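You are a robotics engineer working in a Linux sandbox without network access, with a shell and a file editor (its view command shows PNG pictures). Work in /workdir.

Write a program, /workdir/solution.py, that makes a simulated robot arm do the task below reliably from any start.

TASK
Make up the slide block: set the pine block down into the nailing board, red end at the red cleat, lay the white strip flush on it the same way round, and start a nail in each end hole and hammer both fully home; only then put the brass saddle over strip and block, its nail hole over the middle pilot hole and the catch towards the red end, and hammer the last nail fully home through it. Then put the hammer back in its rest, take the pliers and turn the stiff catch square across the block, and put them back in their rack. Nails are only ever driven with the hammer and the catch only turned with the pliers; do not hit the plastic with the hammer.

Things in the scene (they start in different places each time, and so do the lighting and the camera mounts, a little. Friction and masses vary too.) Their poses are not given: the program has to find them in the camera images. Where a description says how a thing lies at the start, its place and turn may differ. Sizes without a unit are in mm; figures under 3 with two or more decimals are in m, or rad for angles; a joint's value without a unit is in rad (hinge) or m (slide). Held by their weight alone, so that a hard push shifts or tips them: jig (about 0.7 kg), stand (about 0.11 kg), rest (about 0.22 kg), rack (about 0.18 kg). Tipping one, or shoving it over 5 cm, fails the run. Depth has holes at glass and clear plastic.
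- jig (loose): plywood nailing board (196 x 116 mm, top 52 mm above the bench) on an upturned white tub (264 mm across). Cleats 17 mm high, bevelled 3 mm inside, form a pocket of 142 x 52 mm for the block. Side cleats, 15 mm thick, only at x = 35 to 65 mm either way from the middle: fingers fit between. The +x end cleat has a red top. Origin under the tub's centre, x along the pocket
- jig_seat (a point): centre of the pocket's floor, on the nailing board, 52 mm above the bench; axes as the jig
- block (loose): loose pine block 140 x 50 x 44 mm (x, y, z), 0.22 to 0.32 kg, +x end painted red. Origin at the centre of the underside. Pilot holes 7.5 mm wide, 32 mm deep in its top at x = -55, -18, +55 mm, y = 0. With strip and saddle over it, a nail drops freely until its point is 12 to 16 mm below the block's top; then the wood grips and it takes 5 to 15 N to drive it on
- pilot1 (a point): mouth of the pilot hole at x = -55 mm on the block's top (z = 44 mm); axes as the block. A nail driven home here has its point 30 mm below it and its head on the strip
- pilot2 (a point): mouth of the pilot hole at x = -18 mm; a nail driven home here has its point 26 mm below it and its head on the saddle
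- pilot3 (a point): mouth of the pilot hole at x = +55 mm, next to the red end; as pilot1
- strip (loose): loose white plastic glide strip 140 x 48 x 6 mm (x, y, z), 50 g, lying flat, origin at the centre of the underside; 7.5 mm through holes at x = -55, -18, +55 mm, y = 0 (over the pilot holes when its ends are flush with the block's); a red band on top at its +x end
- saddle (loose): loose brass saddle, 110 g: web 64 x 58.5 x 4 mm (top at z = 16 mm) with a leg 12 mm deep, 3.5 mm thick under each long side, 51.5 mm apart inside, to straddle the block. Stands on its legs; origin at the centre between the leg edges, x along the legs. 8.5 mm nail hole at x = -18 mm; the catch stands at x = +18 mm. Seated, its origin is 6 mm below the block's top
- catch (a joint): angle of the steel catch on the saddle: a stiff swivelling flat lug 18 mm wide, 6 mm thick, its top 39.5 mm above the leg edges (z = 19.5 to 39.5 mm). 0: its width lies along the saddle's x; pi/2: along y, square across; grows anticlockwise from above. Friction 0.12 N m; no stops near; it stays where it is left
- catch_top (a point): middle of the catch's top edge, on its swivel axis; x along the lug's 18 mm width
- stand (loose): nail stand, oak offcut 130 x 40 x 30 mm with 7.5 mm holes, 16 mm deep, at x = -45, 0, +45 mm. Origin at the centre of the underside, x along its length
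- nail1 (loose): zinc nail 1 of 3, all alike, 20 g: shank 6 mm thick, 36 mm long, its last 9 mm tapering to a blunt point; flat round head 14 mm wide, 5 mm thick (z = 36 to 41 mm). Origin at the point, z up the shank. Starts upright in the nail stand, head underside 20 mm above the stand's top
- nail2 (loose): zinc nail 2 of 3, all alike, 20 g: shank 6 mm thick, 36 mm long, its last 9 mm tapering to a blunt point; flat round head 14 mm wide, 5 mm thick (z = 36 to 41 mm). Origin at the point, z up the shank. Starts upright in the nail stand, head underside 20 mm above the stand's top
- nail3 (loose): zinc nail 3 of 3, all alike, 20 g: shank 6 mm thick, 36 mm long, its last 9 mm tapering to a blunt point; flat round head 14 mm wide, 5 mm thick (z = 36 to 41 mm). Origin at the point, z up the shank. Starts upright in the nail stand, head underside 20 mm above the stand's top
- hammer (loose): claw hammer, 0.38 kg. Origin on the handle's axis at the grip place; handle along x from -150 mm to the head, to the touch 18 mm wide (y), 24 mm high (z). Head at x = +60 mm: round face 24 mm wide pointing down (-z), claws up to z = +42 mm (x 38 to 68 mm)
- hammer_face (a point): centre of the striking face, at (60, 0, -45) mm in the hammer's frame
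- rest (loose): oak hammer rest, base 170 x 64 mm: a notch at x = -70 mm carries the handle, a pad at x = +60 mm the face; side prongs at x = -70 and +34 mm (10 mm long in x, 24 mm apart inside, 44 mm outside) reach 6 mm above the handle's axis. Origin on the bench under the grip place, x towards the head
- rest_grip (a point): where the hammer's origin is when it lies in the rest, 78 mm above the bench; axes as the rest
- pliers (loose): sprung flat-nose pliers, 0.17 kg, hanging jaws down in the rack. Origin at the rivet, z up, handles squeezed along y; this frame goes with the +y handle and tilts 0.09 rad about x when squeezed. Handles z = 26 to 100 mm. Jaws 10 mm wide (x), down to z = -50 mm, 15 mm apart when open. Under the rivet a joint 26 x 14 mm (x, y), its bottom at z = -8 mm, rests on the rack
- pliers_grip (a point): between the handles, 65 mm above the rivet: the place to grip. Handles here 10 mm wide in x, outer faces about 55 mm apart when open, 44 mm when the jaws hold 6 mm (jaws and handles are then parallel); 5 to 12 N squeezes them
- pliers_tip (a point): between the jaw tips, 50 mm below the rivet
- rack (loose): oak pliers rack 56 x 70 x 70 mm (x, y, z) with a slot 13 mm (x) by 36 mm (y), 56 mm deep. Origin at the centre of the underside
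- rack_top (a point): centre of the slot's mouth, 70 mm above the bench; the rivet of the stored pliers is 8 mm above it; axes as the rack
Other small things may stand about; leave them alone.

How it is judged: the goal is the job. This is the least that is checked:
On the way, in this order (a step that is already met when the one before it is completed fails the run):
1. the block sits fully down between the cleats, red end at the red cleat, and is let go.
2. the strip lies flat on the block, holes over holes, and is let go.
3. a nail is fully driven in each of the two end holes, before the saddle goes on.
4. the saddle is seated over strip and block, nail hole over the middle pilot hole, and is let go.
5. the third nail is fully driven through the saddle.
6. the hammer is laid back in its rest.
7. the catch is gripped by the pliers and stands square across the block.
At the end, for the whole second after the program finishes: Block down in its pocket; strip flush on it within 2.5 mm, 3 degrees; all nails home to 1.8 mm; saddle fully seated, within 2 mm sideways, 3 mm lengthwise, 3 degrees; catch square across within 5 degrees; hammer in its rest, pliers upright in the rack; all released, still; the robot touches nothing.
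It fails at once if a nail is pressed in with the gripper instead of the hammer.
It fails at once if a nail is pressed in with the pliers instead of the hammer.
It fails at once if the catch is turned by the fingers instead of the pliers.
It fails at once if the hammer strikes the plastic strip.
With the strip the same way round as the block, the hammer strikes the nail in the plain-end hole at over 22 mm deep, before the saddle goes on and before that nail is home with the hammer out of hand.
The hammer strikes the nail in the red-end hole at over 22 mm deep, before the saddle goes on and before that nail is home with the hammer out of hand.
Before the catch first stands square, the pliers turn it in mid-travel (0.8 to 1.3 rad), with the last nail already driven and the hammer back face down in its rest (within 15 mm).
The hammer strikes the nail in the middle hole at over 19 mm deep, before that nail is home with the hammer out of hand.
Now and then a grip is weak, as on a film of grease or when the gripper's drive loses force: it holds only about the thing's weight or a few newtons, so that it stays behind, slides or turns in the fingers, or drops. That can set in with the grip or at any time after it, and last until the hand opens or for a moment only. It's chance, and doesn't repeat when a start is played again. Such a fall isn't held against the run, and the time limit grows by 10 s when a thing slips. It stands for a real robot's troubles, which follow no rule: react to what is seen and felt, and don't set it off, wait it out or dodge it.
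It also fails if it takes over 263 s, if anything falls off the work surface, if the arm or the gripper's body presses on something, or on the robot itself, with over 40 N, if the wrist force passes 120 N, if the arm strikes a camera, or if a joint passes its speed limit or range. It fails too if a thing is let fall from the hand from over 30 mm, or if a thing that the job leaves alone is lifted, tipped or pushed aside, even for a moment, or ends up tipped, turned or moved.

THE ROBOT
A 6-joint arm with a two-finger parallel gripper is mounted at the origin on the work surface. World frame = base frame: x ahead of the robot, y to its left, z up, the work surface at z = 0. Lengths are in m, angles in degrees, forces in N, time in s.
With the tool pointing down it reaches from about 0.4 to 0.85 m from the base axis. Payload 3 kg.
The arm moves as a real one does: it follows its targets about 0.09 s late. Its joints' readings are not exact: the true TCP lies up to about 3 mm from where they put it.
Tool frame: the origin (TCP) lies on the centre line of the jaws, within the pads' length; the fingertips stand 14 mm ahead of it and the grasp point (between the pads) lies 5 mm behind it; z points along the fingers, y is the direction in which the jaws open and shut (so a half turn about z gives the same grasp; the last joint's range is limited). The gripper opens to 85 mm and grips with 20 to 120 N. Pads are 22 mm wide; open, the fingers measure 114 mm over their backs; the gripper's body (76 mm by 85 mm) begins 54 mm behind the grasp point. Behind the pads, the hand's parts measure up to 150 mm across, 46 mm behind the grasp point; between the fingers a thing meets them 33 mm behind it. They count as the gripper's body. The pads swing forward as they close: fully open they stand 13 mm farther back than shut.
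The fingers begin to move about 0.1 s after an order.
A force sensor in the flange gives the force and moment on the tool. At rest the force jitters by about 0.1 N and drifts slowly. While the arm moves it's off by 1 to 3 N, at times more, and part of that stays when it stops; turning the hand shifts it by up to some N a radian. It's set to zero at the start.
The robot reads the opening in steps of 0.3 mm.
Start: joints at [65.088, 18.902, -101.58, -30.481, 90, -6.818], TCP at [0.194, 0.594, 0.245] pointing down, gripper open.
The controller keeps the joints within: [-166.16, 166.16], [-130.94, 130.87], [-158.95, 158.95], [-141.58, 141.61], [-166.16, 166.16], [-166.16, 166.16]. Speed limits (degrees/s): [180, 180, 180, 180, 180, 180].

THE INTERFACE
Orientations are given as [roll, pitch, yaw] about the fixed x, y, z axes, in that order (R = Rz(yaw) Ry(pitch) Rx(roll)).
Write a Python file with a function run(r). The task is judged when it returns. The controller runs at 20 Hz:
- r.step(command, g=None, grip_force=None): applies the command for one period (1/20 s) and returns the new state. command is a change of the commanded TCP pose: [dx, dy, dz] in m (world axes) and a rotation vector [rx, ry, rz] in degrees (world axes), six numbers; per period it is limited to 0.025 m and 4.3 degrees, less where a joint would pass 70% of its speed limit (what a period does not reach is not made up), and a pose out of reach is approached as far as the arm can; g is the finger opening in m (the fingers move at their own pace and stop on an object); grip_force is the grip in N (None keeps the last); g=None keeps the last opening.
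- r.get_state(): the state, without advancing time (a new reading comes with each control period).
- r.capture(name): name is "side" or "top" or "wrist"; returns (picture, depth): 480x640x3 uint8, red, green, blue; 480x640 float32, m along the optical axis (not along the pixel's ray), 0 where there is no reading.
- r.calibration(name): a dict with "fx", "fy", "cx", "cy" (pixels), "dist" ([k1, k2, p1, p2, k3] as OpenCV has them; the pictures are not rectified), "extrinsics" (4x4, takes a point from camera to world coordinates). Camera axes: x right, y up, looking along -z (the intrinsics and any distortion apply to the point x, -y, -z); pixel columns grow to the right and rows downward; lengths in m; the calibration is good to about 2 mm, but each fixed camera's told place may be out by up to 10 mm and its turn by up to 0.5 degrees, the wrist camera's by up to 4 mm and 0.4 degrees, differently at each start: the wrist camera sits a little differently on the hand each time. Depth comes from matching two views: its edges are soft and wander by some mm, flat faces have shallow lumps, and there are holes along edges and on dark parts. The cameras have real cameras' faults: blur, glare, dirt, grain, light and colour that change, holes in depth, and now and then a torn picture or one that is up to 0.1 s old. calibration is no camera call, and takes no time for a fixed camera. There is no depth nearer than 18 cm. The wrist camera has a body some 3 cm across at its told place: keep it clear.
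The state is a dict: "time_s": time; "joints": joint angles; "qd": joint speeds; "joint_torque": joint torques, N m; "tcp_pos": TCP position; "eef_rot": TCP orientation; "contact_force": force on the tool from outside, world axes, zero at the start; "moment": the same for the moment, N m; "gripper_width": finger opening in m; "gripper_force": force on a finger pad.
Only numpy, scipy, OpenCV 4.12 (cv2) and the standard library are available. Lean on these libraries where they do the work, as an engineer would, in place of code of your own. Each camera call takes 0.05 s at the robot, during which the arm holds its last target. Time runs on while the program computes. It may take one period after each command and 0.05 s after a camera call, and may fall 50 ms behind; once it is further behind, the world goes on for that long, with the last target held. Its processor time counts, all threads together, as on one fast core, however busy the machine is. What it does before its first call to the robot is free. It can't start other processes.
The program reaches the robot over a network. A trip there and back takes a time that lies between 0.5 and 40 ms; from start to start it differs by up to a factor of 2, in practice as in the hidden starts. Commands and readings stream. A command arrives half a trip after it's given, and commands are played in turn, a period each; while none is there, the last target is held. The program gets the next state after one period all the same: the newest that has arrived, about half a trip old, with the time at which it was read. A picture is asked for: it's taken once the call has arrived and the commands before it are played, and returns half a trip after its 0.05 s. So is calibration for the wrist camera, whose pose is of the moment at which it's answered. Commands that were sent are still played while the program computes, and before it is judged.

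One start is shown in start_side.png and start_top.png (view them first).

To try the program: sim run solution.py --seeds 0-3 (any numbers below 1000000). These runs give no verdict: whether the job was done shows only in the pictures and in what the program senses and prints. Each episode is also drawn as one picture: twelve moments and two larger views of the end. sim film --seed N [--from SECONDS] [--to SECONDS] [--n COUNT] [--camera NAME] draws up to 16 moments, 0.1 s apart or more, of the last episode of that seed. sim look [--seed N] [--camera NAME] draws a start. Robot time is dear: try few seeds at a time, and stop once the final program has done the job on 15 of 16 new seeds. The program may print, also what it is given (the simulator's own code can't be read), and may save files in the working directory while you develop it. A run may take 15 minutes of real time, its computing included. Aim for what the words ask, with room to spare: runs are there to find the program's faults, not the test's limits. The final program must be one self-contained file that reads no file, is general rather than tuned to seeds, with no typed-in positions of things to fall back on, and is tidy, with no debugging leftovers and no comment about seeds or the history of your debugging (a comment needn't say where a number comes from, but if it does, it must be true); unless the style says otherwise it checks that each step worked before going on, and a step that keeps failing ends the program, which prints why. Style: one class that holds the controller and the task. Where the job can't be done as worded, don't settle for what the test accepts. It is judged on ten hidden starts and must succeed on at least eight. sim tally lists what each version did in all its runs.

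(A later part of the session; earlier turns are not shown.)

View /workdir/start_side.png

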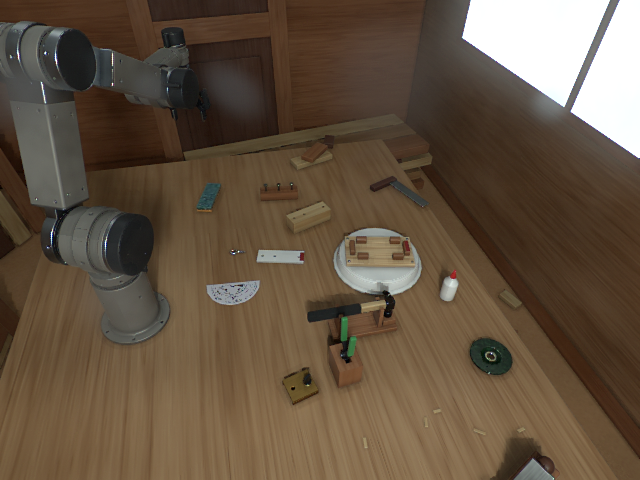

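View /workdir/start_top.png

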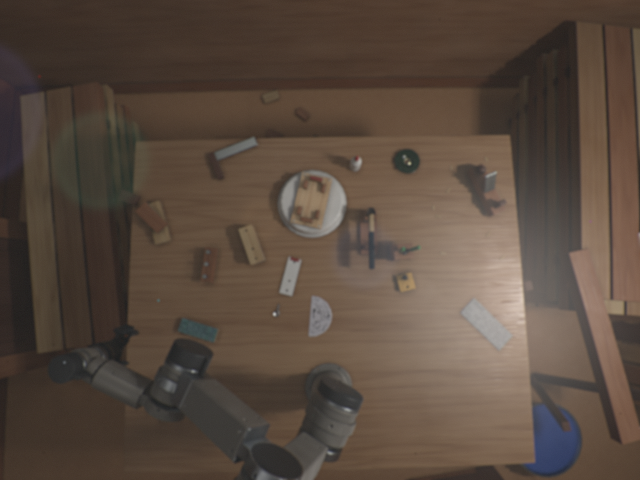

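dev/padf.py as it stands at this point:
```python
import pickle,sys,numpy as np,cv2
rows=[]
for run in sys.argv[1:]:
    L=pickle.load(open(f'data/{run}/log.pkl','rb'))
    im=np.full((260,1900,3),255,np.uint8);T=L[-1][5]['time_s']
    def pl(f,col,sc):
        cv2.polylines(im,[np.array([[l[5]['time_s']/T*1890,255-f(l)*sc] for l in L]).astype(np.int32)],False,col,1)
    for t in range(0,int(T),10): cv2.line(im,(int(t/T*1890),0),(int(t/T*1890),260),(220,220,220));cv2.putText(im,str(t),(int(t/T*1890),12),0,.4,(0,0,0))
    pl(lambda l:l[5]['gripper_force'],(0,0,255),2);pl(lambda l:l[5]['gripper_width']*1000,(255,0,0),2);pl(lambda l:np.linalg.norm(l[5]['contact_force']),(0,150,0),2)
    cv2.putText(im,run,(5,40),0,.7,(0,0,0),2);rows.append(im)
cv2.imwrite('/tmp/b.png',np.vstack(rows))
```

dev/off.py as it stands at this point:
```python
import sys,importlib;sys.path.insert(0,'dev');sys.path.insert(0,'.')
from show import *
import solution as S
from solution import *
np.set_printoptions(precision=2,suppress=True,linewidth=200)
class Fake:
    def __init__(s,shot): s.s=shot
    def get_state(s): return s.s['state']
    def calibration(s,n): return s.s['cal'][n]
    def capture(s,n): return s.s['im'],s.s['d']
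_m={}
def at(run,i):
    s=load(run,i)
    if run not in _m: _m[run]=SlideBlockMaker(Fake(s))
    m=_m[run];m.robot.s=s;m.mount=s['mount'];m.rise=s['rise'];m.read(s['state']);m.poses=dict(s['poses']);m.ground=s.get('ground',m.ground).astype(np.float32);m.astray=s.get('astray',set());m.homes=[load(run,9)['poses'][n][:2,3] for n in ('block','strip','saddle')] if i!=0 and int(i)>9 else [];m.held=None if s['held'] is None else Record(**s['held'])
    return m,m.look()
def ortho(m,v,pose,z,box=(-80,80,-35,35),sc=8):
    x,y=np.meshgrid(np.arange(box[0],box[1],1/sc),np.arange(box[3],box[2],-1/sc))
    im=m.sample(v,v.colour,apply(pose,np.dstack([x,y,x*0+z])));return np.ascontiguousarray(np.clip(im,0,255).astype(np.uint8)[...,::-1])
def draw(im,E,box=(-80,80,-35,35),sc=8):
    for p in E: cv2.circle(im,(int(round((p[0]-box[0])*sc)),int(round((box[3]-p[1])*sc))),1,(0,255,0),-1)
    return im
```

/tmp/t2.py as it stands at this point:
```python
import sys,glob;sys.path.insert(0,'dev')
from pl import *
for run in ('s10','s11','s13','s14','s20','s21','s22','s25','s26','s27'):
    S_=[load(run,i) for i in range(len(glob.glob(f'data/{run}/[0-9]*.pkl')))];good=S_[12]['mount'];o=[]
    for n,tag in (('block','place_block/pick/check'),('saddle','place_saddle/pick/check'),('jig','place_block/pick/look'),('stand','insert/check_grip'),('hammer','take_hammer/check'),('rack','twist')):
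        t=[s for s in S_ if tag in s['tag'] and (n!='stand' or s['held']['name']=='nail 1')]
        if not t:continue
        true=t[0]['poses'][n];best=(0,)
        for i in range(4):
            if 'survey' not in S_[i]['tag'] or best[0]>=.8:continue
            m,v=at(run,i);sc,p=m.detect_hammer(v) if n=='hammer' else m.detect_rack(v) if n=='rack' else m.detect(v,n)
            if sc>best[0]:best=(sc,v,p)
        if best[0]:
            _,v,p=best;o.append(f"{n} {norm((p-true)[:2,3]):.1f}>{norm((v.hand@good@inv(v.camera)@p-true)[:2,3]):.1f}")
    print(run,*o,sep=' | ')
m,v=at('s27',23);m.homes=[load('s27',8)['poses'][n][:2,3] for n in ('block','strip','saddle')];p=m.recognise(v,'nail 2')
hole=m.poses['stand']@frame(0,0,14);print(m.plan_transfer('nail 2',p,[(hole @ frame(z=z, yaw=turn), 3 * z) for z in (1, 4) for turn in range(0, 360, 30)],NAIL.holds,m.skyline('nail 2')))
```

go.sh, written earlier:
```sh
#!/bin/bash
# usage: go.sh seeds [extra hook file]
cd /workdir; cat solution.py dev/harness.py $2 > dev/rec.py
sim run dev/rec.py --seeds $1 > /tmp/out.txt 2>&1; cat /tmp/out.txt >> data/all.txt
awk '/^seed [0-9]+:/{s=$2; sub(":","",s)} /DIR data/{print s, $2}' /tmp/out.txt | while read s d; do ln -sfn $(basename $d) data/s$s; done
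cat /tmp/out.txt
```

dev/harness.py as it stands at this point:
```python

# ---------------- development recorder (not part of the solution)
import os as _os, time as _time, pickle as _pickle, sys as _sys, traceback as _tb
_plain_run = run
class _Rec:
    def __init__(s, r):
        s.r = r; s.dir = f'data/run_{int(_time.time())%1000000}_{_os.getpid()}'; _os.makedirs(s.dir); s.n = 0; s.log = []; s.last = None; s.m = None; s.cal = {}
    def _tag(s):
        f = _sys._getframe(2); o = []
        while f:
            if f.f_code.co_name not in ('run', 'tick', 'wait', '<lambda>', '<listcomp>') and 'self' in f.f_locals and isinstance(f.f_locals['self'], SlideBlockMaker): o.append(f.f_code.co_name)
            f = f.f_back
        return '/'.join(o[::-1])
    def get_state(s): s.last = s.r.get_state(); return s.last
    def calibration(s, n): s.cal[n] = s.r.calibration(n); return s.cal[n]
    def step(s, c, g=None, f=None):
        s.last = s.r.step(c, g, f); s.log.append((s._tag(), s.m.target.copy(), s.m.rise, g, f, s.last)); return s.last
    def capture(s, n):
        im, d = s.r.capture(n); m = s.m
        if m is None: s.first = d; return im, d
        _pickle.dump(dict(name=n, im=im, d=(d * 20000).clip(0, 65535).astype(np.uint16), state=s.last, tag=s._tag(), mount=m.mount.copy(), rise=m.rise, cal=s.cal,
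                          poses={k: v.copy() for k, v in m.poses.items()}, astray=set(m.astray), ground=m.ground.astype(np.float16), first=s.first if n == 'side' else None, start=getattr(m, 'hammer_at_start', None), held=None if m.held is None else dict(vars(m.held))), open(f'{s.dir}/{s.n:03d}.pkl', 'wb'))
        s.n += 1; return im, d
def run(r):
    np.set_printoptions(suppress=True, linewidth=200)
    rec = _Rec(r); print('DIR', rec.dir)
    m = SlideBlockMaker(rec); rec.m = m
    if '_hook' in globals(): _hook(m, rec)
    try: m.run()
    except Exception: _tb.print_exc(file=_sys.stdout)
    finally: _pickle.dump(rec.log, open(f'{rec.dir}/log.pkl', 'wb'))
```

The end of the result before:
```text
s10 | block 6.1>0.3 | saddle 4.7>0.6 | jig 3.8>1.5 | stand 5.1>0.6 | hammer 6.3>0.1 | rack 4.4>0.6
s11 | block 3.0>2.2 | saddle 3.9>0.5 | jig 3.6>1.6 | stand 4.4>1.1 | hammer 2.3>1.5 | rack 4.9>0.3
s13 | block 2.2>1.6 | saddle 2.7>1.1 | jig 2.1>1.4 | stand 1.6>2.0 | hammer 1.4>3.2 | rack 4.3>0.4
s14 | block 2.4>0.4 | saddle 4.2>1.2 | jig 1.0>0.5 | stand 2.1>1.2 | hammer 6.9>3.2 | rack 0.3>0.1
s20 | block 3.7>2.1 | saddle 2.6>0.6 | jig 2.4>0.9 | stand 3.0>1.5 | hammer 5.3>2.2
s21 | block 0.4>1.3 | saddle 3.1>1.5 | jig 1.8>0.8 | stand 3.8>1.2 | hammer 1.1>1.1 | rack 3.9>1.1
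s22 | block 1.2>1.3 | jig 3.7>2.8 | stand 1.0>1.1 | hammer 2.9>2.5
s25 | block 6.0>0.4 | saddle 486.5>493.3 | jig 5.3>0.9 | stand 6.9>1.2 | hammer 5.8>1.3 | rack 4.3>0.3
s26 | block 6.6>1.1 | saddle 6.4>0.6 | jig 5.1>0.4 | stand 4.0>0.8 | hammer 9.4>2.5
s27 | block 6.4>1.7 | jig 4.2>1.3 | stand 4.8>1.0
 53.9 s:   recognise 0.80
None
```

```bash
cd /workdir && python3 - <<'E'
s=open('/workdir/dev/harness.py').read()
s=s.replace("        _pickle.dump(dict(name=n","        s.last = s.r.get_state()\n        _pickle.dump(dict(name=n")
open('/workdir/dev/harness.py','w').write(s)
E
dev/go.sh 24,30,31,32 | grep -vE "hammer neck|insert .*short None|: done"
```

```text
seed 24: ran (156.94 s, 2.18 s of it while the program computed)
  peaks (forces smoothed over 0.04 s; joint_speed as a share of its limit): {'wrist_N': 35.27, 'joint_speed': 0.53}
  printed:
    DIR data/run_223322_7324
     12.9 s:   mount [-3.49 -3.4  -0.   -0.18  0.16  0.61] 0.14
     15.4 s:   bench 1.83
     17.4 s:   room block 16.0 76.9
     21.3 s:   in hand 0.77 [ 0.3 -0. ]
     22.8 s:   in hand 0.82 [-0.3 -0. ]
     27.1 s:   block placed [-0.86 -0.1   0.    0.    0.   -0.12] share 1.00 flat True marks 0.49
     27.1 s:   room strip 1.0 62.2
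     31.1 s:   in hand 0.80 [ 0.1 -0.1]
     32.8 s:   in hand 0.78 [0.8 0.4]
     35.4 s:   strip placed [-0.27 -0.1   0.    0.    0.    0.72] share 0.97 flat True marks 0.87
     42.4 s:   nail slide 2.5
     46.6 s:   nail 1 head [ 0.1  4.2 19.1] proud 8.27
     53.2 s:   nail slide -1.5
     57.1 s:   nail 2 head [ 0.1  3.1 20.1] proud 9.31
     58.6 s:   hammer 0.94 rest 0.95 1.3 0.1 1.2 0.4 claws True
     66.4 s:   nail 1 head [ 1.4  1.3 10.7] proud -0.10
     70.7 s:   nail 2 head [ 1.5  0.9 10.5] proud -0.17
     76.4 s:   hammer 0.95 rest 0.96 0.2 -0.2 -1.3 0.5 claws True
     78.0 s:   block outline [-0.    0.57  0.    0.    0.   -0.15] 0.64
     78.0 s:   room saddle 2.0 -9.5
     78.0 s:   plan width 64 tilt 15 -> 15 goal [645. 202.  -0.] tilt 0
     92.5 s:   recognise 0.90
     94.5 s:   recognise 0.97
     94.5 s:   at [645. 202.  -0.]
     94.5 s: found the saddle, tilted 0 degrees
     94.5 s:   room saddle 1.7 60.9
     97.3 s:   in hand 0.94 [ 0.7 -0.3]
     98.9 s:   in hand 0.86 [-0.   0.3]
    102.5 s:   saddle placed [-0.32  0.16  0.    0.    0.   -0.17] share 0.96 flat True marks 552.00
    109.0 s:   nail slide -1.0
    113.8 s:   nail 3 head [ 0.2  2.8 19.2] proud 4.35
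    115.3 s:   hammer 0.93 rest 0.95 0.1 0.9 -1.5 0.1 claws True
    122.7 s:   nail 3 head [ 1.6  1.7 15.1] proud 0.40
    128.4 s:   hammer 0.94 rest 0.94 0.1 -0.2 -1.7 0.5 claws True
    130.0 s:   catch -157.8 -159.1 1.00 396
    131.9 s:   pliers in rack 0.97 [ 0.  -0.4  0.7 -0.4  0.4  0. ]
    136.4 s:   pliers 0.94 2119 [ 0.4  0.  -0.8  0.   0.3  0. ]
    138.4 s:   pliers on the catch 40.8
    142.4 s:   catch 93.1 93.8 1.00 233
    143.1 s:   pliers 0.94 2097 [ 0.7  0.  -0.8 -0.   0.4  0. ]
    145.1 s:   pliers on the catch 40.8
    148.0 s:   catch 87.0 88.2 1.00 221
    150.1 s:   pliers 0.94 2052 [-0.1 -0.  -0.1  0.   0.1  0. ]
    153.4 s:   insert pliers (0, 0) short 0.7006699985301168 error [ 0.23 -0.19  0.97 -0.03 -0.06 -0.04]
    155.4 s:   pliers in rack 0.97 [-1.6 -0.2  0.6 -0.4  0.6 -0. ]
    155.4 s: the slide block is made up
seed 30: ran (134.12 s, 1.55 s of it while the program computed)
  peaks (forces smoothed over 0.04 s; joint_speed as a share of its limit): {'wrist_N': 27.67, 'joint_speed': 0.46}
  printed:
    DIR data/run_223322_7325
     12.4 s:   mount [ 1.53 -0.   -0.   -0.28  0.21  0.69] 0.03
     14.8 s:   bench 1.60
     16.7 s:   room block 16.0 76.9
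     20.7 s:   in hand 0.94 [ 0.4 -0.2]
     22.4 s:   in hand 0.78 [ 0.1 -0. ]
     26.6 s:   block placed [-0.93  0.01  0.    0.    0.   -0.2 ] share 0.98 flat True marks 0.50
     26.6 s:   room strip 1.0 62.2
     30.4 s:   in hand 0.87 [ 0.2 -0.2]
     32.0 s:   in hand 0.78 [-0.   0.1]
     34.5 s:   strip placed [-0.47 -0.21  0.    0.    0.    0.14] share 1.00 flat True marks 1.12
     41.5 s:   nail slide 0.5
     46.1 s:   nail 1 head [-0.   4.3 19.4] proud 8.64
     52.5 s:   nail slide 0.0
     57.1 s:   nail 2 head [ 0.   3.4 19.8] proud 9.04
     58.4 s:   hammer 0.94 rest 0.96 1.4 0.5 -0.5 -0.1 claws True
     66.0 s:   nail 1 head [ 2.3  2.  10.7] proud -0.16
     70.2 s:   nail 2 head [ 1.9  0.6 10.4] proud -0.23
     75.6 s:   hammer 0.94 rest 0.94 -0.2 -1.2 0.8 0.2 claws True
     77.1 s:   block outline [ 0.    0.51  0.    0.    0.   -0.02] 0.75
     77.1 s:   room saddle 2.0 61.2
     81.8 s:   in hand 0.71 [ 0.6 -0.3]
     84.0 s:   in hand 0.94 [0.3 0.2]
     87.9 s:   saddle placed [-0.2   0.14  0.    0.    0.    0.03] share 0.98 flat True marks 560.00
     94.2 s:   nail slide -0.5
     98.6 s:   nail 3 head [-0.3  3.  18.1] proud 3.27
     99.8 s:   hammer 0.92 rest 0.95 0.2 -1.4 -0.1 0.6 claws True
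    106.0 s:   nail 3 head [ 1.   1.1 14.8] proud 0.06
    111.4 s:   hammer 0.93 rest 0.95 -0.2 -0.5 0.9 0.9 claws True
    113.1 s:   catch -144.9 -144.0 1.00 411
    114.9 s:   pliers in rack 0.97 [-0.2 -0.3  0.4 -0.1  0.5  0. ]
    119.3 s:   pliers 0.90 1540 [ 0.8  0.  -0.9  0.   0.1  0. ]
    121.3 s:   pliers on the catch 40.8
    125.0 s:   catch 90.8 90.0 1.00 257
    127.4 s:   pliers 0.92 2190 [-0.   0.  -0.1 -0.   0.   0. ]
    132.6 s:   pliers in rack 0.98 [ 0.3 -0.9  0.4 -0.4  0.3 -0. ]
    132.6 s: the slide block is made up
seed 31: ran (132.97 s, 1.35 s of it while the program computed)
  peaks (forces smoothed over 0.04 s; joint_speed as a share of its limit): {'wrist_N': 26.13, 'joint_speed': 0.43}
  printed:
    DIR data/run_223322_7327
     12.2 s:   mount [-3.29  2.17  0.    0.3  -0.04  0.33] 0.14
     14.5 s:   bench 1.22
     16.5 s:   room block 16.0 76.9
     20.6 s:   in hand 0.82 [-0.3  1.1]
     22.2 s:   in hand 0.67 [ 0.4 -0.1]
     25.8 s:   block placed [ 0.21 -0.56  0.    0.    0.    0.1 ] share 1.00 flat True marks 0.41
     25.8 s:   room strip 1.0 62.2
     29.2 s:   in hand 0.81 [0.2 1.1]
     30.8 s:   in hand 0.78 [ 0.2 -0. ]
     33.3 s:   strip placed [ 0.11 -0.38  0.    0.    0.    0.02] share 0.98 flat True marks 1.53
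     40.3 s:   nail slide -2.5
     45.4 s:   nail 1 head [ 0.   4.4 19.6] proud 8.40
     51.9 s:   nail slide -2.5
     56.5 s:   nail 2 head [-0.1  1.7 20.6] proud 9.28
     58.0 s:   hammer 0.95 rest 0.94 2.5 0.3 0.0 0.1 claws True
     65.7 s:   nail 1 head [ 0.8  1.3 11. ] proud -0.09
     69.8 s:   nail 2 head [ 0.8 -0.1 10.8] proud -0.06
     75.3 s:   hammer 0.97 rest 0.95 -0.3 0.8 -1.0 0.1 claws True
     76.9 s:   block outline [ 0.    0.28  0.    0.    0.   -0.01] 0.63
     76.9 s:   room saddle 2.0 54.1
     81.0 s:   in hand 0.94 [0.3 1.1]
     82.9 s:   in hand 0.86 [-0.4 -0.1]
     86.4 s:   saddle placed [-0.4  -0.17  0.    0.    0.   -0.32] share 0.95 flat True marks 591.00
     92.7 s:   nail slide -2.0
     97.1 s:   nail 3 head [ 0.2  2.6 19. ] proud 3.52
     98.5 s:   hammer 0.95 rest 0.95 -0.5 0.3 1.4 -0.1 claws True
    104.9 s:   nail 3 head [ 0.2  1.  15.3] proud 0.33
    110.4 s:   hammer 0.96 rest 0.95 0.2 1.5 -1.1 0.4 claws True
    112.1 s:   catch -158.5 -159.3 1.00 403
    113.9 s:   pliers in rack 0.97 [ 0.1 -0.3  0.8 -0.2  0.6  0. ]
    118.2 s:   pliers 0.94 2110 [ 0.1  0.  -0.2 -0.  -0.2  0. ]
    120.2 s:   pliers on the catch 40.8
    124.2 s:   catch 91.7 92.7 1.00 236
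    126.5 s:   pliers 0.94 2081 [ 0.   0.  -0.4 -0.  -0.2 -0. ]
    129.4 s:   insert pliers (0, 0) short 1.5878717683577577 error [ 0.2  -0.5   1.68 -0.09 -0.07 -0.05]
    131.5 s:   pliers in rack 0.98 [-1.   0.3  0.8 -0.3  0.4  0. ]
    131.5 s: the slide block is made up
seed 32: ran (138.95 s, 1.28 s of it while the program computed)
  peaks (forces smoothed over 0.04 s; joint_speed as a share of its limit): {'wrist_N': 34.1, 'joint_speed': 0.46}
  printed:
    DIR data/run_223322_7326
     12.9 s:   mount [-1.37 -0.32 -0.   -0.18 -0.01  0.87] 0.10
     15.6 s:   bench -1.03
     18.3 s:   room block 16.0 76.9
     21.9 s:   in hand 0.87 [0.2 0.1]
     23.4 s:   in hand 0.82 [ 0.1 -0.1]
     27.3 s:   block placed [-0.71 -0.25  0.    0.    0.   -0.12] share 0.99 flat True marks 0.59
     27.3 s:   room strip 1.0 62.2
     31.7 s:   in hand 0.76 [0.1 0.2]
     34.2 s:   in hand 0.81 [ 0.7 -0.1]
     36.7 s:   strip placed [-0.19 -0.37  0.    0.    0.    0.07] share 0.97 flat True marks 1.32
     43.5 s:   nail slide 0.0
     47.5 s:   nail 1 head [ 0.2  3.9 20. ] proud 9.22
     54.0 s:   nail slide 0.0
     59.1 s:   nail 2 head [ 0.4  0.9 20.7] proud 9.81
     60.3 s:   hammer 0.94 rest 0.94 1.7 -0.1 -1.1 0.4 claws True
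     68.0 s:   nail 1 head [ 1.1  1.3 11. ] proud -0.01
     72.3 s:   nail 2 head [ 1.2  1.6 11.1] proud 0.13
     77.6 s:   hammer 0.95 rest 0.95 -0.3 0.3 -1.5 0.3 claws True
     79.4 s:   block outline [0.   0.14 0.   0.   0.   0.17] 0.64
     79.4 s:   room saddle 2.0 61.2
     84.2 s:   in hand 0.97 [0.6 0.2]
     86.7 s:   in hand 0.84 [-0.1 -0.1]
     91.4 s:   saddle placed [-0.66  0.22  0.    0.    0.    0.15] share 0.98 flat True marks 562.00
     97.7 s:   nail slide 1.0
    102.5 s:   nail 3 head [-0.2  2.6 19.5] proud 4.66
    103.8 s:   hammer 0.94 rest 0.95 -0.4 -0.3 -0.0 0.5 claws True
    110.7 s:   nail 3 head [ 0.7  2.4 15.2] proud 0.10
    115.9 s:   hammer 0.97 rest 0.95 -0.0 0.8 -0.6 0.9 claws True
    117.7 s:   catch -164.4 -163.5 1.00 409
    119.4 s:   pliers in rack 0.97 [-0.  -0.5  0.4 -0.4  0.4  0. ]
    123.7 s:   pliers 0.93 2110 [ 0.4 -0.  -0.6  0.   0.3 -0. ]
    125.7 s:   pliers on the catch 40.8
    129.8 s:   catch 91.4 91.8 1.00 271
    132.0 s:   pliers 0.95 1686 [ 0.4 -0.  -0.6  0.  -0.1  0. ]
    135.5 s:   insert pliers (0, 0) short 1.0225583169072934 error [ 0.5  -0.26  1.36 -0.05 -0.12  0.  ]
    137.4 s:   pliers in rack 0.97 [-0.7  0.   0.4 -0.4  0.6 -0. ]
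    137.4 s: the slide block is made up
seed 24 drawn, picture: /workdir/pics/film_27_24.png
seed 30 drawn, picture: /workdir/pics/film_27_30.png
seed 31 drawn, picture: /workdir/pics/film_27_31.png
seed 32 drawn, picture: /workdir/pics/film_27_32.png
4 run
```

View /workdir/pics/film_27_24.png

```bash
cd /workdir && sim tally | tail -8; python3 dev/padf.py s24 s30 s31 s32
```

View /tmp/b.png

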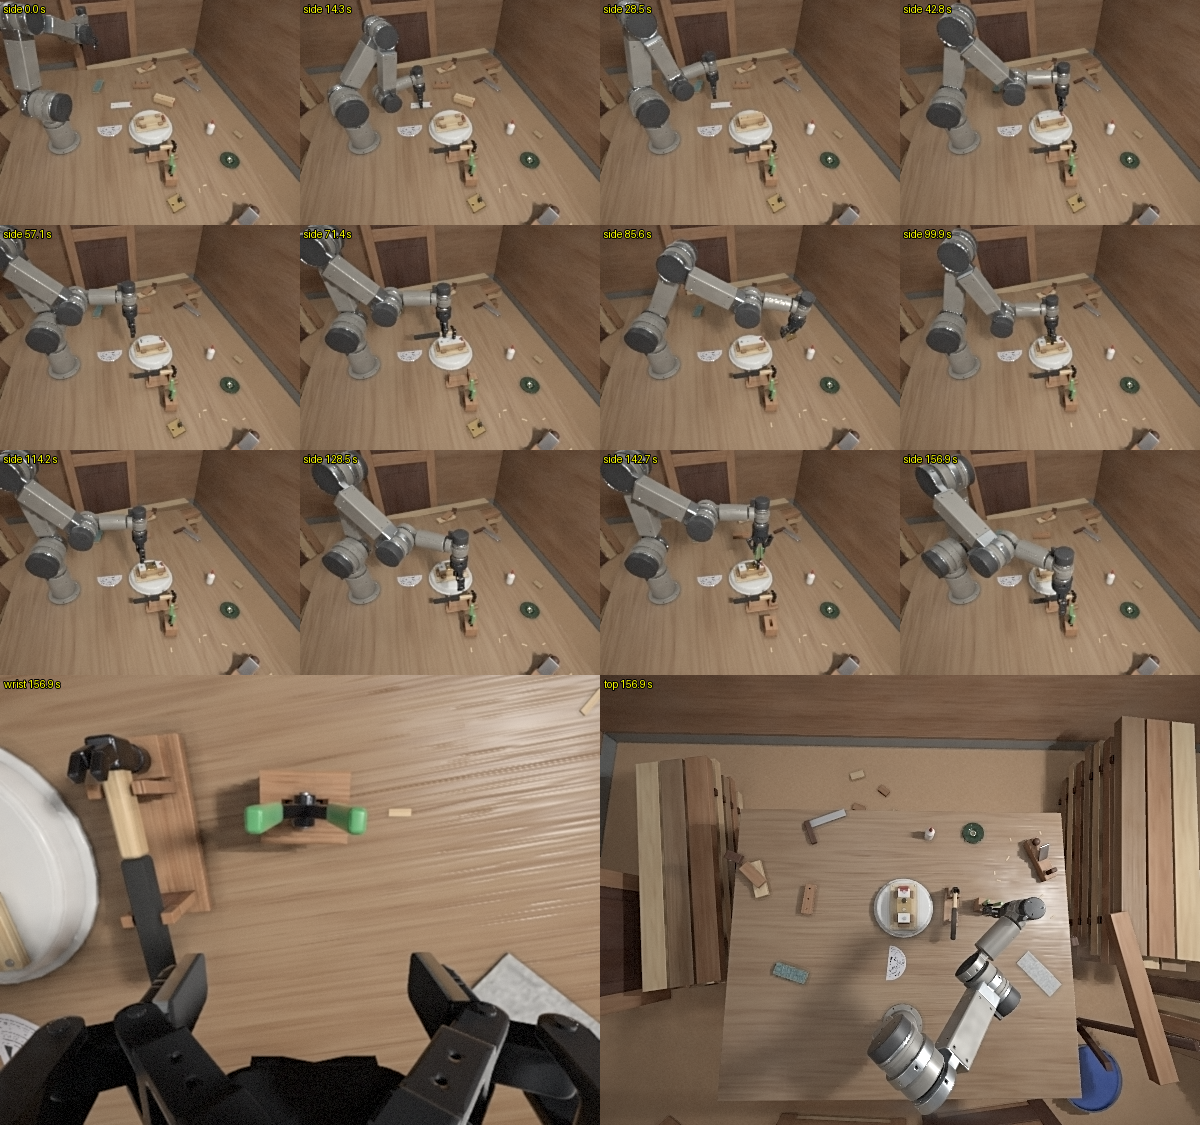

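```text
version 4, dev/probe3.py: 1 runs, on seeds 7; peak wrist force 3 N, highest fall 0 mm, largest shift of a thing to be left alone 0 mm
version 5, dev/rec.py: 4 runs, on seeds 2-5; peak wrist force 131 N, highest fall 3 mm, largest shift of a thing to be left alone 0 mm
version 6, dev/rec.py: 3 runs, on seeds 10-12; peak wrist force 31 N, highest fall 6 mm, largest shift of a thing to be left alone 0 mm
version 7, dev/rec.py: 4 runs, on seeds 11-14; peak wrist force 34 N, highest fall 4 mm, largest shift of a thing to be left alone 0 mm
version 8, dev/rec.py: 4 runs, on seeds 20-23; peak wrist force 29 N, highest fall 107 mm, largest shift of a thing to be left alone 0 mm
version 9, dev/rec.py: 4 runs, on seeds 24-27; peak wrist force 38 N, highest fall 91 mm, largest shift of a thing to be left alone 0 mm
version 10, dev/rec.py: 4 runs, on seeds 24,30-32; peak wrist force 35 N, highest fall 4 mm, largest shift of a thing to be left alone 1 mm
The program as it stands hasn't run.
```

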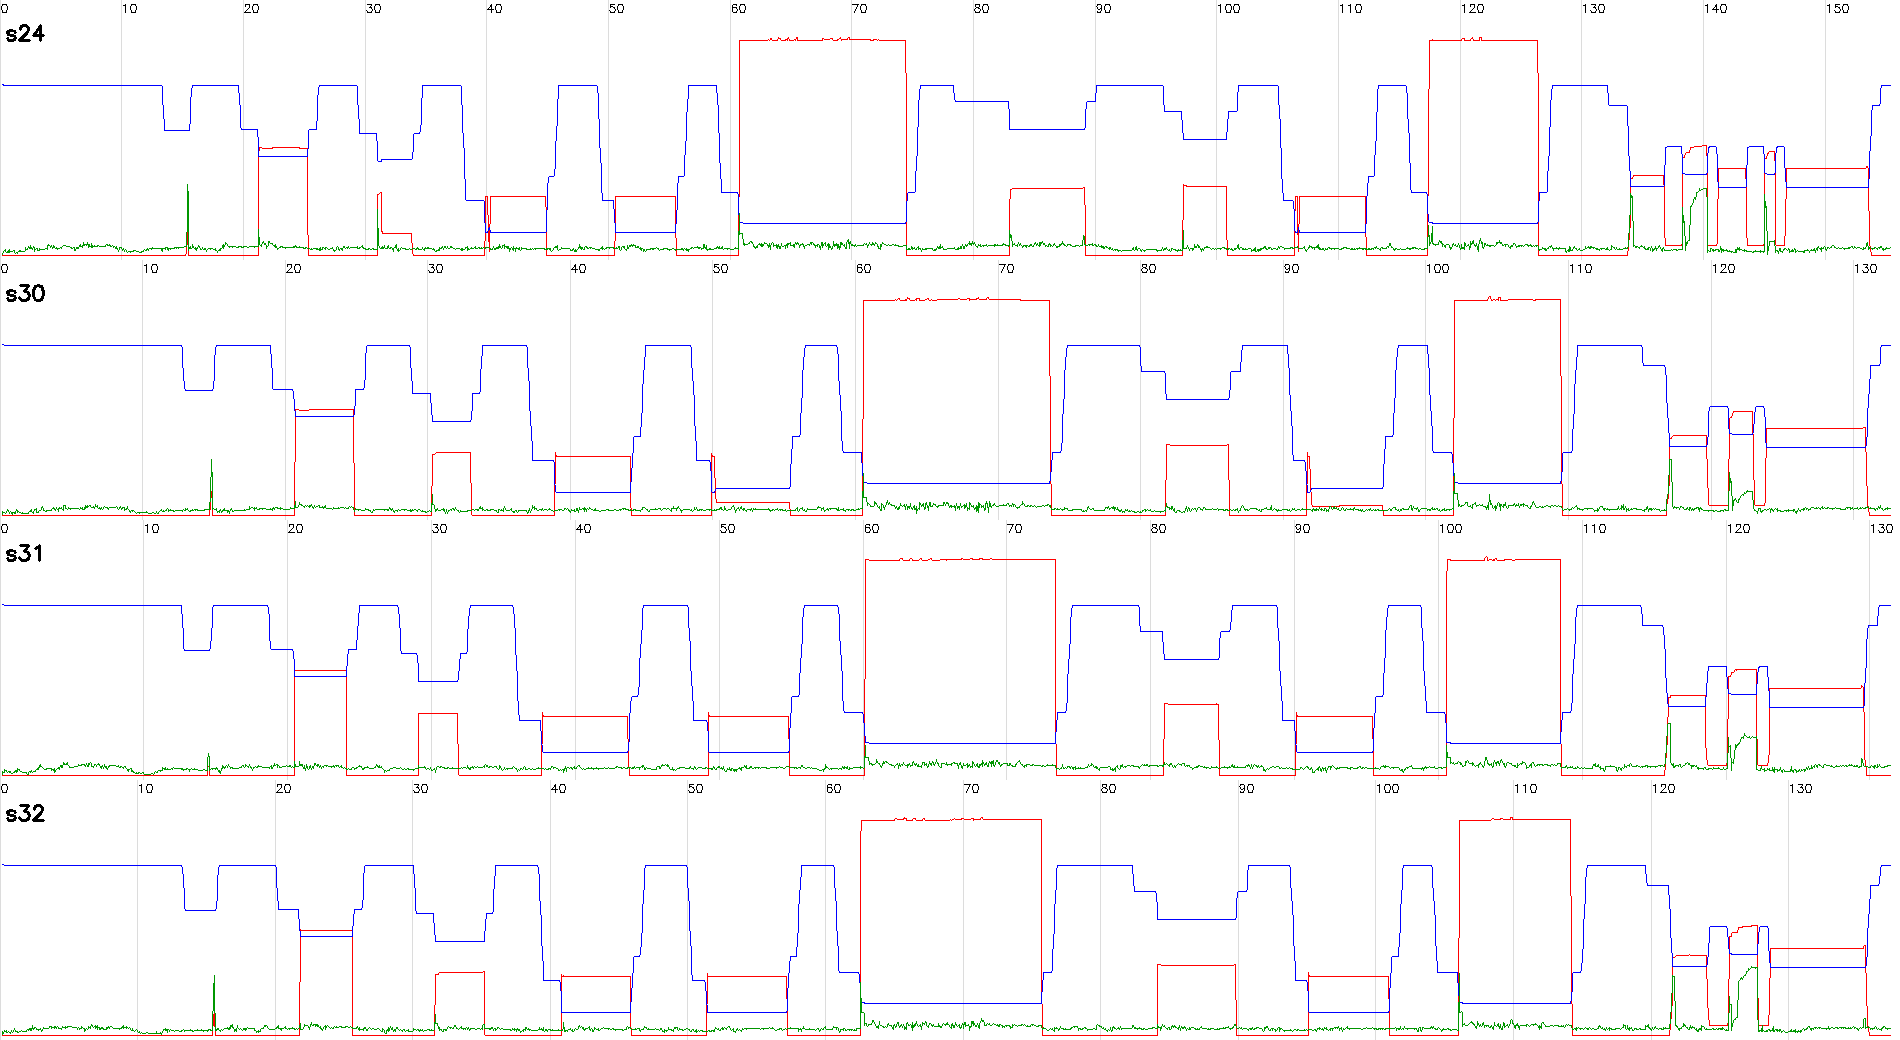

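```bash
cd /workdir && cat > /tmp/t2.py <<'E'
import sys,glob;sys.path.insert(0,'dev')
from off import *
ims=[]
for run in ('s24','s30','s31','s32'):
    S_=[load(run,i) for i in range(len(glob.glob(f'data/{run}/[0-9]*.pkl')))]
    P=S_[30]['poses'];print(run,{n:(P[n][:2,3].round().tolist(),round(direction(P[n][:,0]))) for n in ('jig','stand','rest','rack','saddle')},{n:S_[15]['poses'][n][:2,3].round().tolist() for n in ('block','strip')})
    box=(200,900,-650,-100)
    for i in (5,len(S_)-1):
        m,v=at(run,i);ims.append(cv2.resize(ortho(m,v,np.eye(4),2,box,1),(480,377)))
cv2.imwrite('/tmp/a.png',np.vstack([np.hstack(ims[0::2]),np.hstack(ims[1::2])]))
E
python3 /tmp/t2.py; sim film --seed 24 --from 80 --to 85 --n 12 --camera wrist | tail -1
```

View /tmp/a.png

```text
s24 {'jig': ([499.0, -3.0], 0), 'stand': ([531.0, 413.0], -7), 'rest': ([509.0, -217.0], -3), 'rack': ([507.0, -355.0], -10), 'saddle': ([500.0, -469.0], 14)} {'block': [645.0, 202.0], 'strip': [354.0, 239.0]}
s30 {'jig': ([582.0, -35.0], 3), 'stand': ([505.0, 397.0], 0), 'rest': ([485.0, -216.0], -5), 'rack': ([530.0, -360.0], -11), 'saddle': ([349.0, -368.0], 21)} {'block': [540.0, 286.0], 'strip': [423.0, 181.0]}
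s31 {'jig': ([586.0, -77.0], -1), 'stand': ([520.0, 380.0], 5), 'rest': ([597.0, -287.0], 2), 'rack': ([526.0, -402.0], -15), 'saddle': ([380.0, -372.0], -20)} {'block': [476.0, 202.0], 'strip': [688.0, 131.0]}
s32 {'jig': ([669.0, -67.0], -6), 'stand': ([540.0, 399.0], 16), 'rest': ([438.0, -122.0], -1), 'rack': ([542.0, -342.0], -8), 'saddle': ([356.0, -365.0], -9)} {'block': [531.0, 168.0], 'strip': [381.0, 327.0]}
picture: /workdir/pics/part_3_24.png
```

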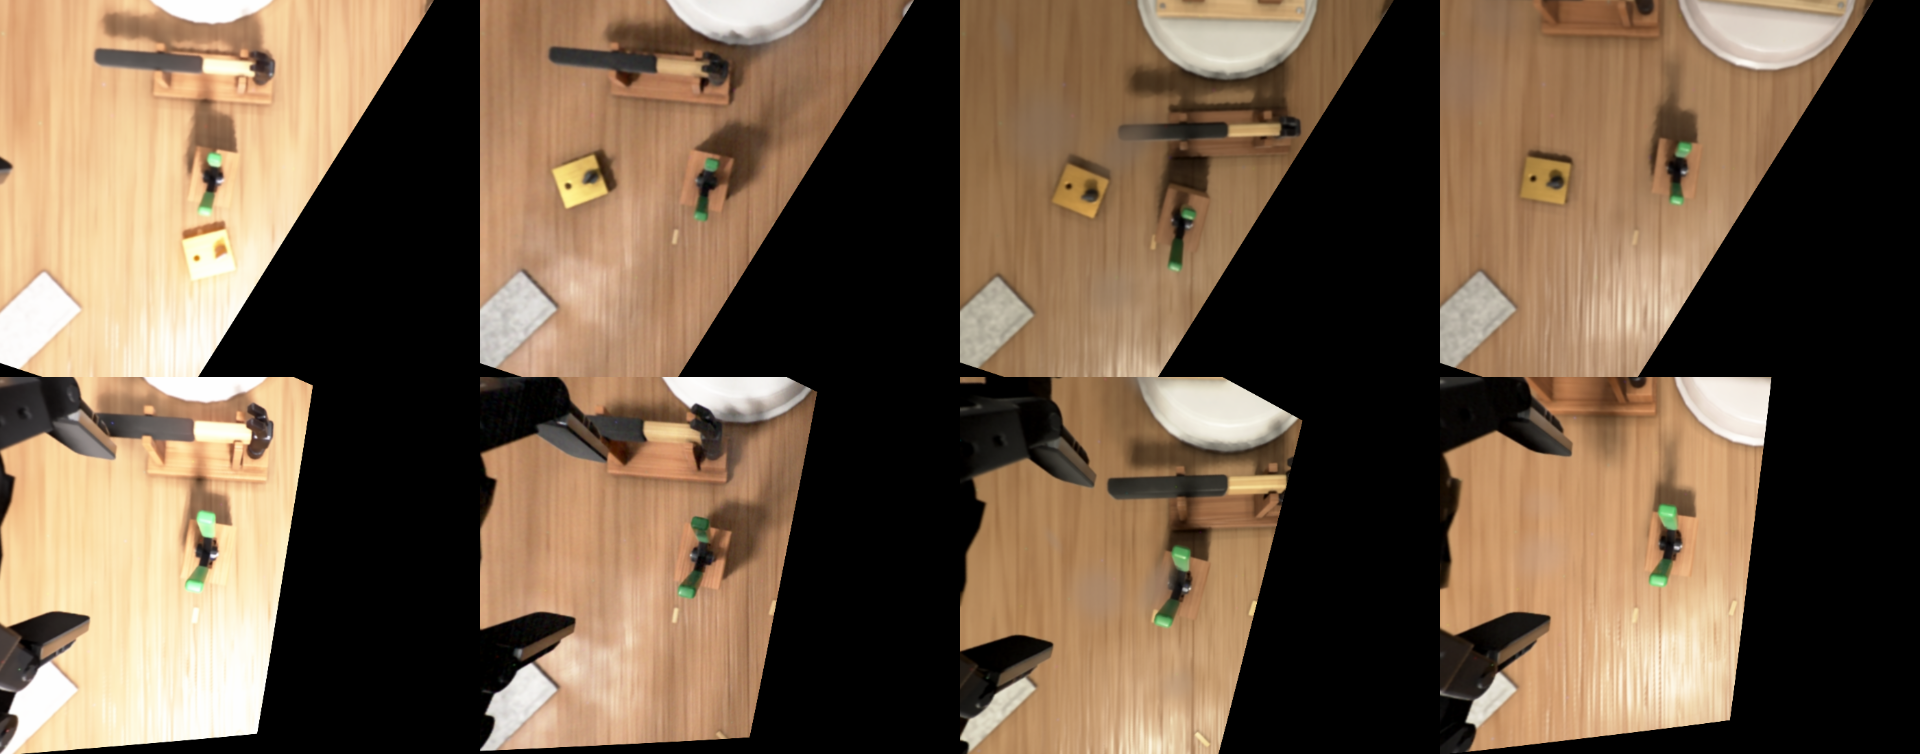

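```bash
cd /workdir && python3 - <<'E'
import cv2,numpy as np
ims=[cv2.resize(cv2.imread(f'pics/film_27_{s}.png')[780:1110,700:1100],None,fx=2.2,fy=2.2,interpolation=cv2.INTER_CUBIC) for s in (24,30,31,32)]
cv2.imwrite('/tmp/a.png',np.vstack([np.hstack(ims[:2]),np.hstack(ims[2:])]))
E
cat > /tmp/t2.py <<'E'
import sys,glob;sys.path.insert(0,'dev')
from off import *
for run in ('s24','s30','s31','s32','s13','s14'):
    S_=[load(run,i) for i in range(len(glob.glob(f'data/{run}/[0-9]*.pkl')))]
    for n,tag in (('stand','pick_nail'),('rest','hammer_rests'),('rack','pliers_stand'),('jig','review')):
        o=[]
        for i,s in enumerate(S_):
            if tag in s['tag'] and (i+1==len(S_) or tag not in S_[i+1]['tag']):
                m,v=at(run,i);m.look_at=lambda *a:v;m.say=lambda t:0
                if n=='rest':m.hammer_rests();p=m.poses[n]
                else:p=m.measure(v,n,m.poses[n],(10,5,3))[0]
                o.append(p)
        print(run,n,[offset(o[0],p)[[0,1,5]].round(1).tolist() for p in o[1:]])
E
python3 /tmp/t2.py
```

View /tmp/a.png

```text
s24 stand [[0.3, 0.0, -0.0], [0.3, 0.0, -0.1]]
s24 rest [[-0.4, 0.7, -0.1], [-0.4, 0.2, 0.0], [-0.3, 0.5, -0.2]]
s24 rack [[-0.1, -0.1, 0.1]]
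s24 jig [[0.1, 0.1, 0.0]]
s30 stand [[0.0, -0.1, -0.1], [0.1, 0.0, -0.2]]
s30 rest [[0.1, -0.2, -0.0], [0.0, 0.2, 0.3], [-0.2, -0.3, 0.3]]
s30 rack [[0.0, 0.1, 0.2]]
s30 jig [[0.1, 0.0, -0.0]]
s31 stand [[-0.1, -0.0, -0.0], [0.1, -0.0, 0.1]]
s31 rest [[0.1, 0.1, -0.2], [0.2, 0.2, -0.2], [-0.1, 0.5, -0.1]]
s31 rack [[0.0, -0.2, -0.4]]
s31 jig [[0.1, 0.0, -0.0]]
s32 stand [[-0.9, -0.1, -0.0], [-1.1, 0.2, 0.0]]
s32 rest [[-0.3, -0.2, 0.3], [-0.1, 0.0, 0.5], [-0.3, -0.5, -0.1]]
s32 rack [[-0.4, 0.1, -0.1]]
s32 jig [[-0.2, 0.1, 0.0]]
s13 stand [[-0.2, 0.1, 0.0], [0.1, -0.0, -0.1]]
s13 rest [[-0.2, 0.0, -0.5], [-0.1, 0.5, -0.4], [-0.0, 0.3, -0.1], [-0.0, 0.3, -0.4]]
s13 rack [[-0.2, -0.0, -0.2]]
s13 jig [[-0.4, -0.1, -0.0]]
s14 stand [[0.4, 0.1, 0.1], [0.3, 0.1, 0.2]]
s14 rest [[0.1, 0.1, 0.3], [0.2, 0.1, 0.5], [0.3, -0.1, 0.3], [0.1, 0.1, -0.3]]
s14 rack [[-0.1, -0.3, 0.5]]
s14 jig [[-0.2, 0.0, 0.0], [-0.4, -0.8, -0.4], [-0.4, -0.7, -0.3], [-0.4, -0.7, -0.4], [-0.3, -0.7, -0.4]]
```

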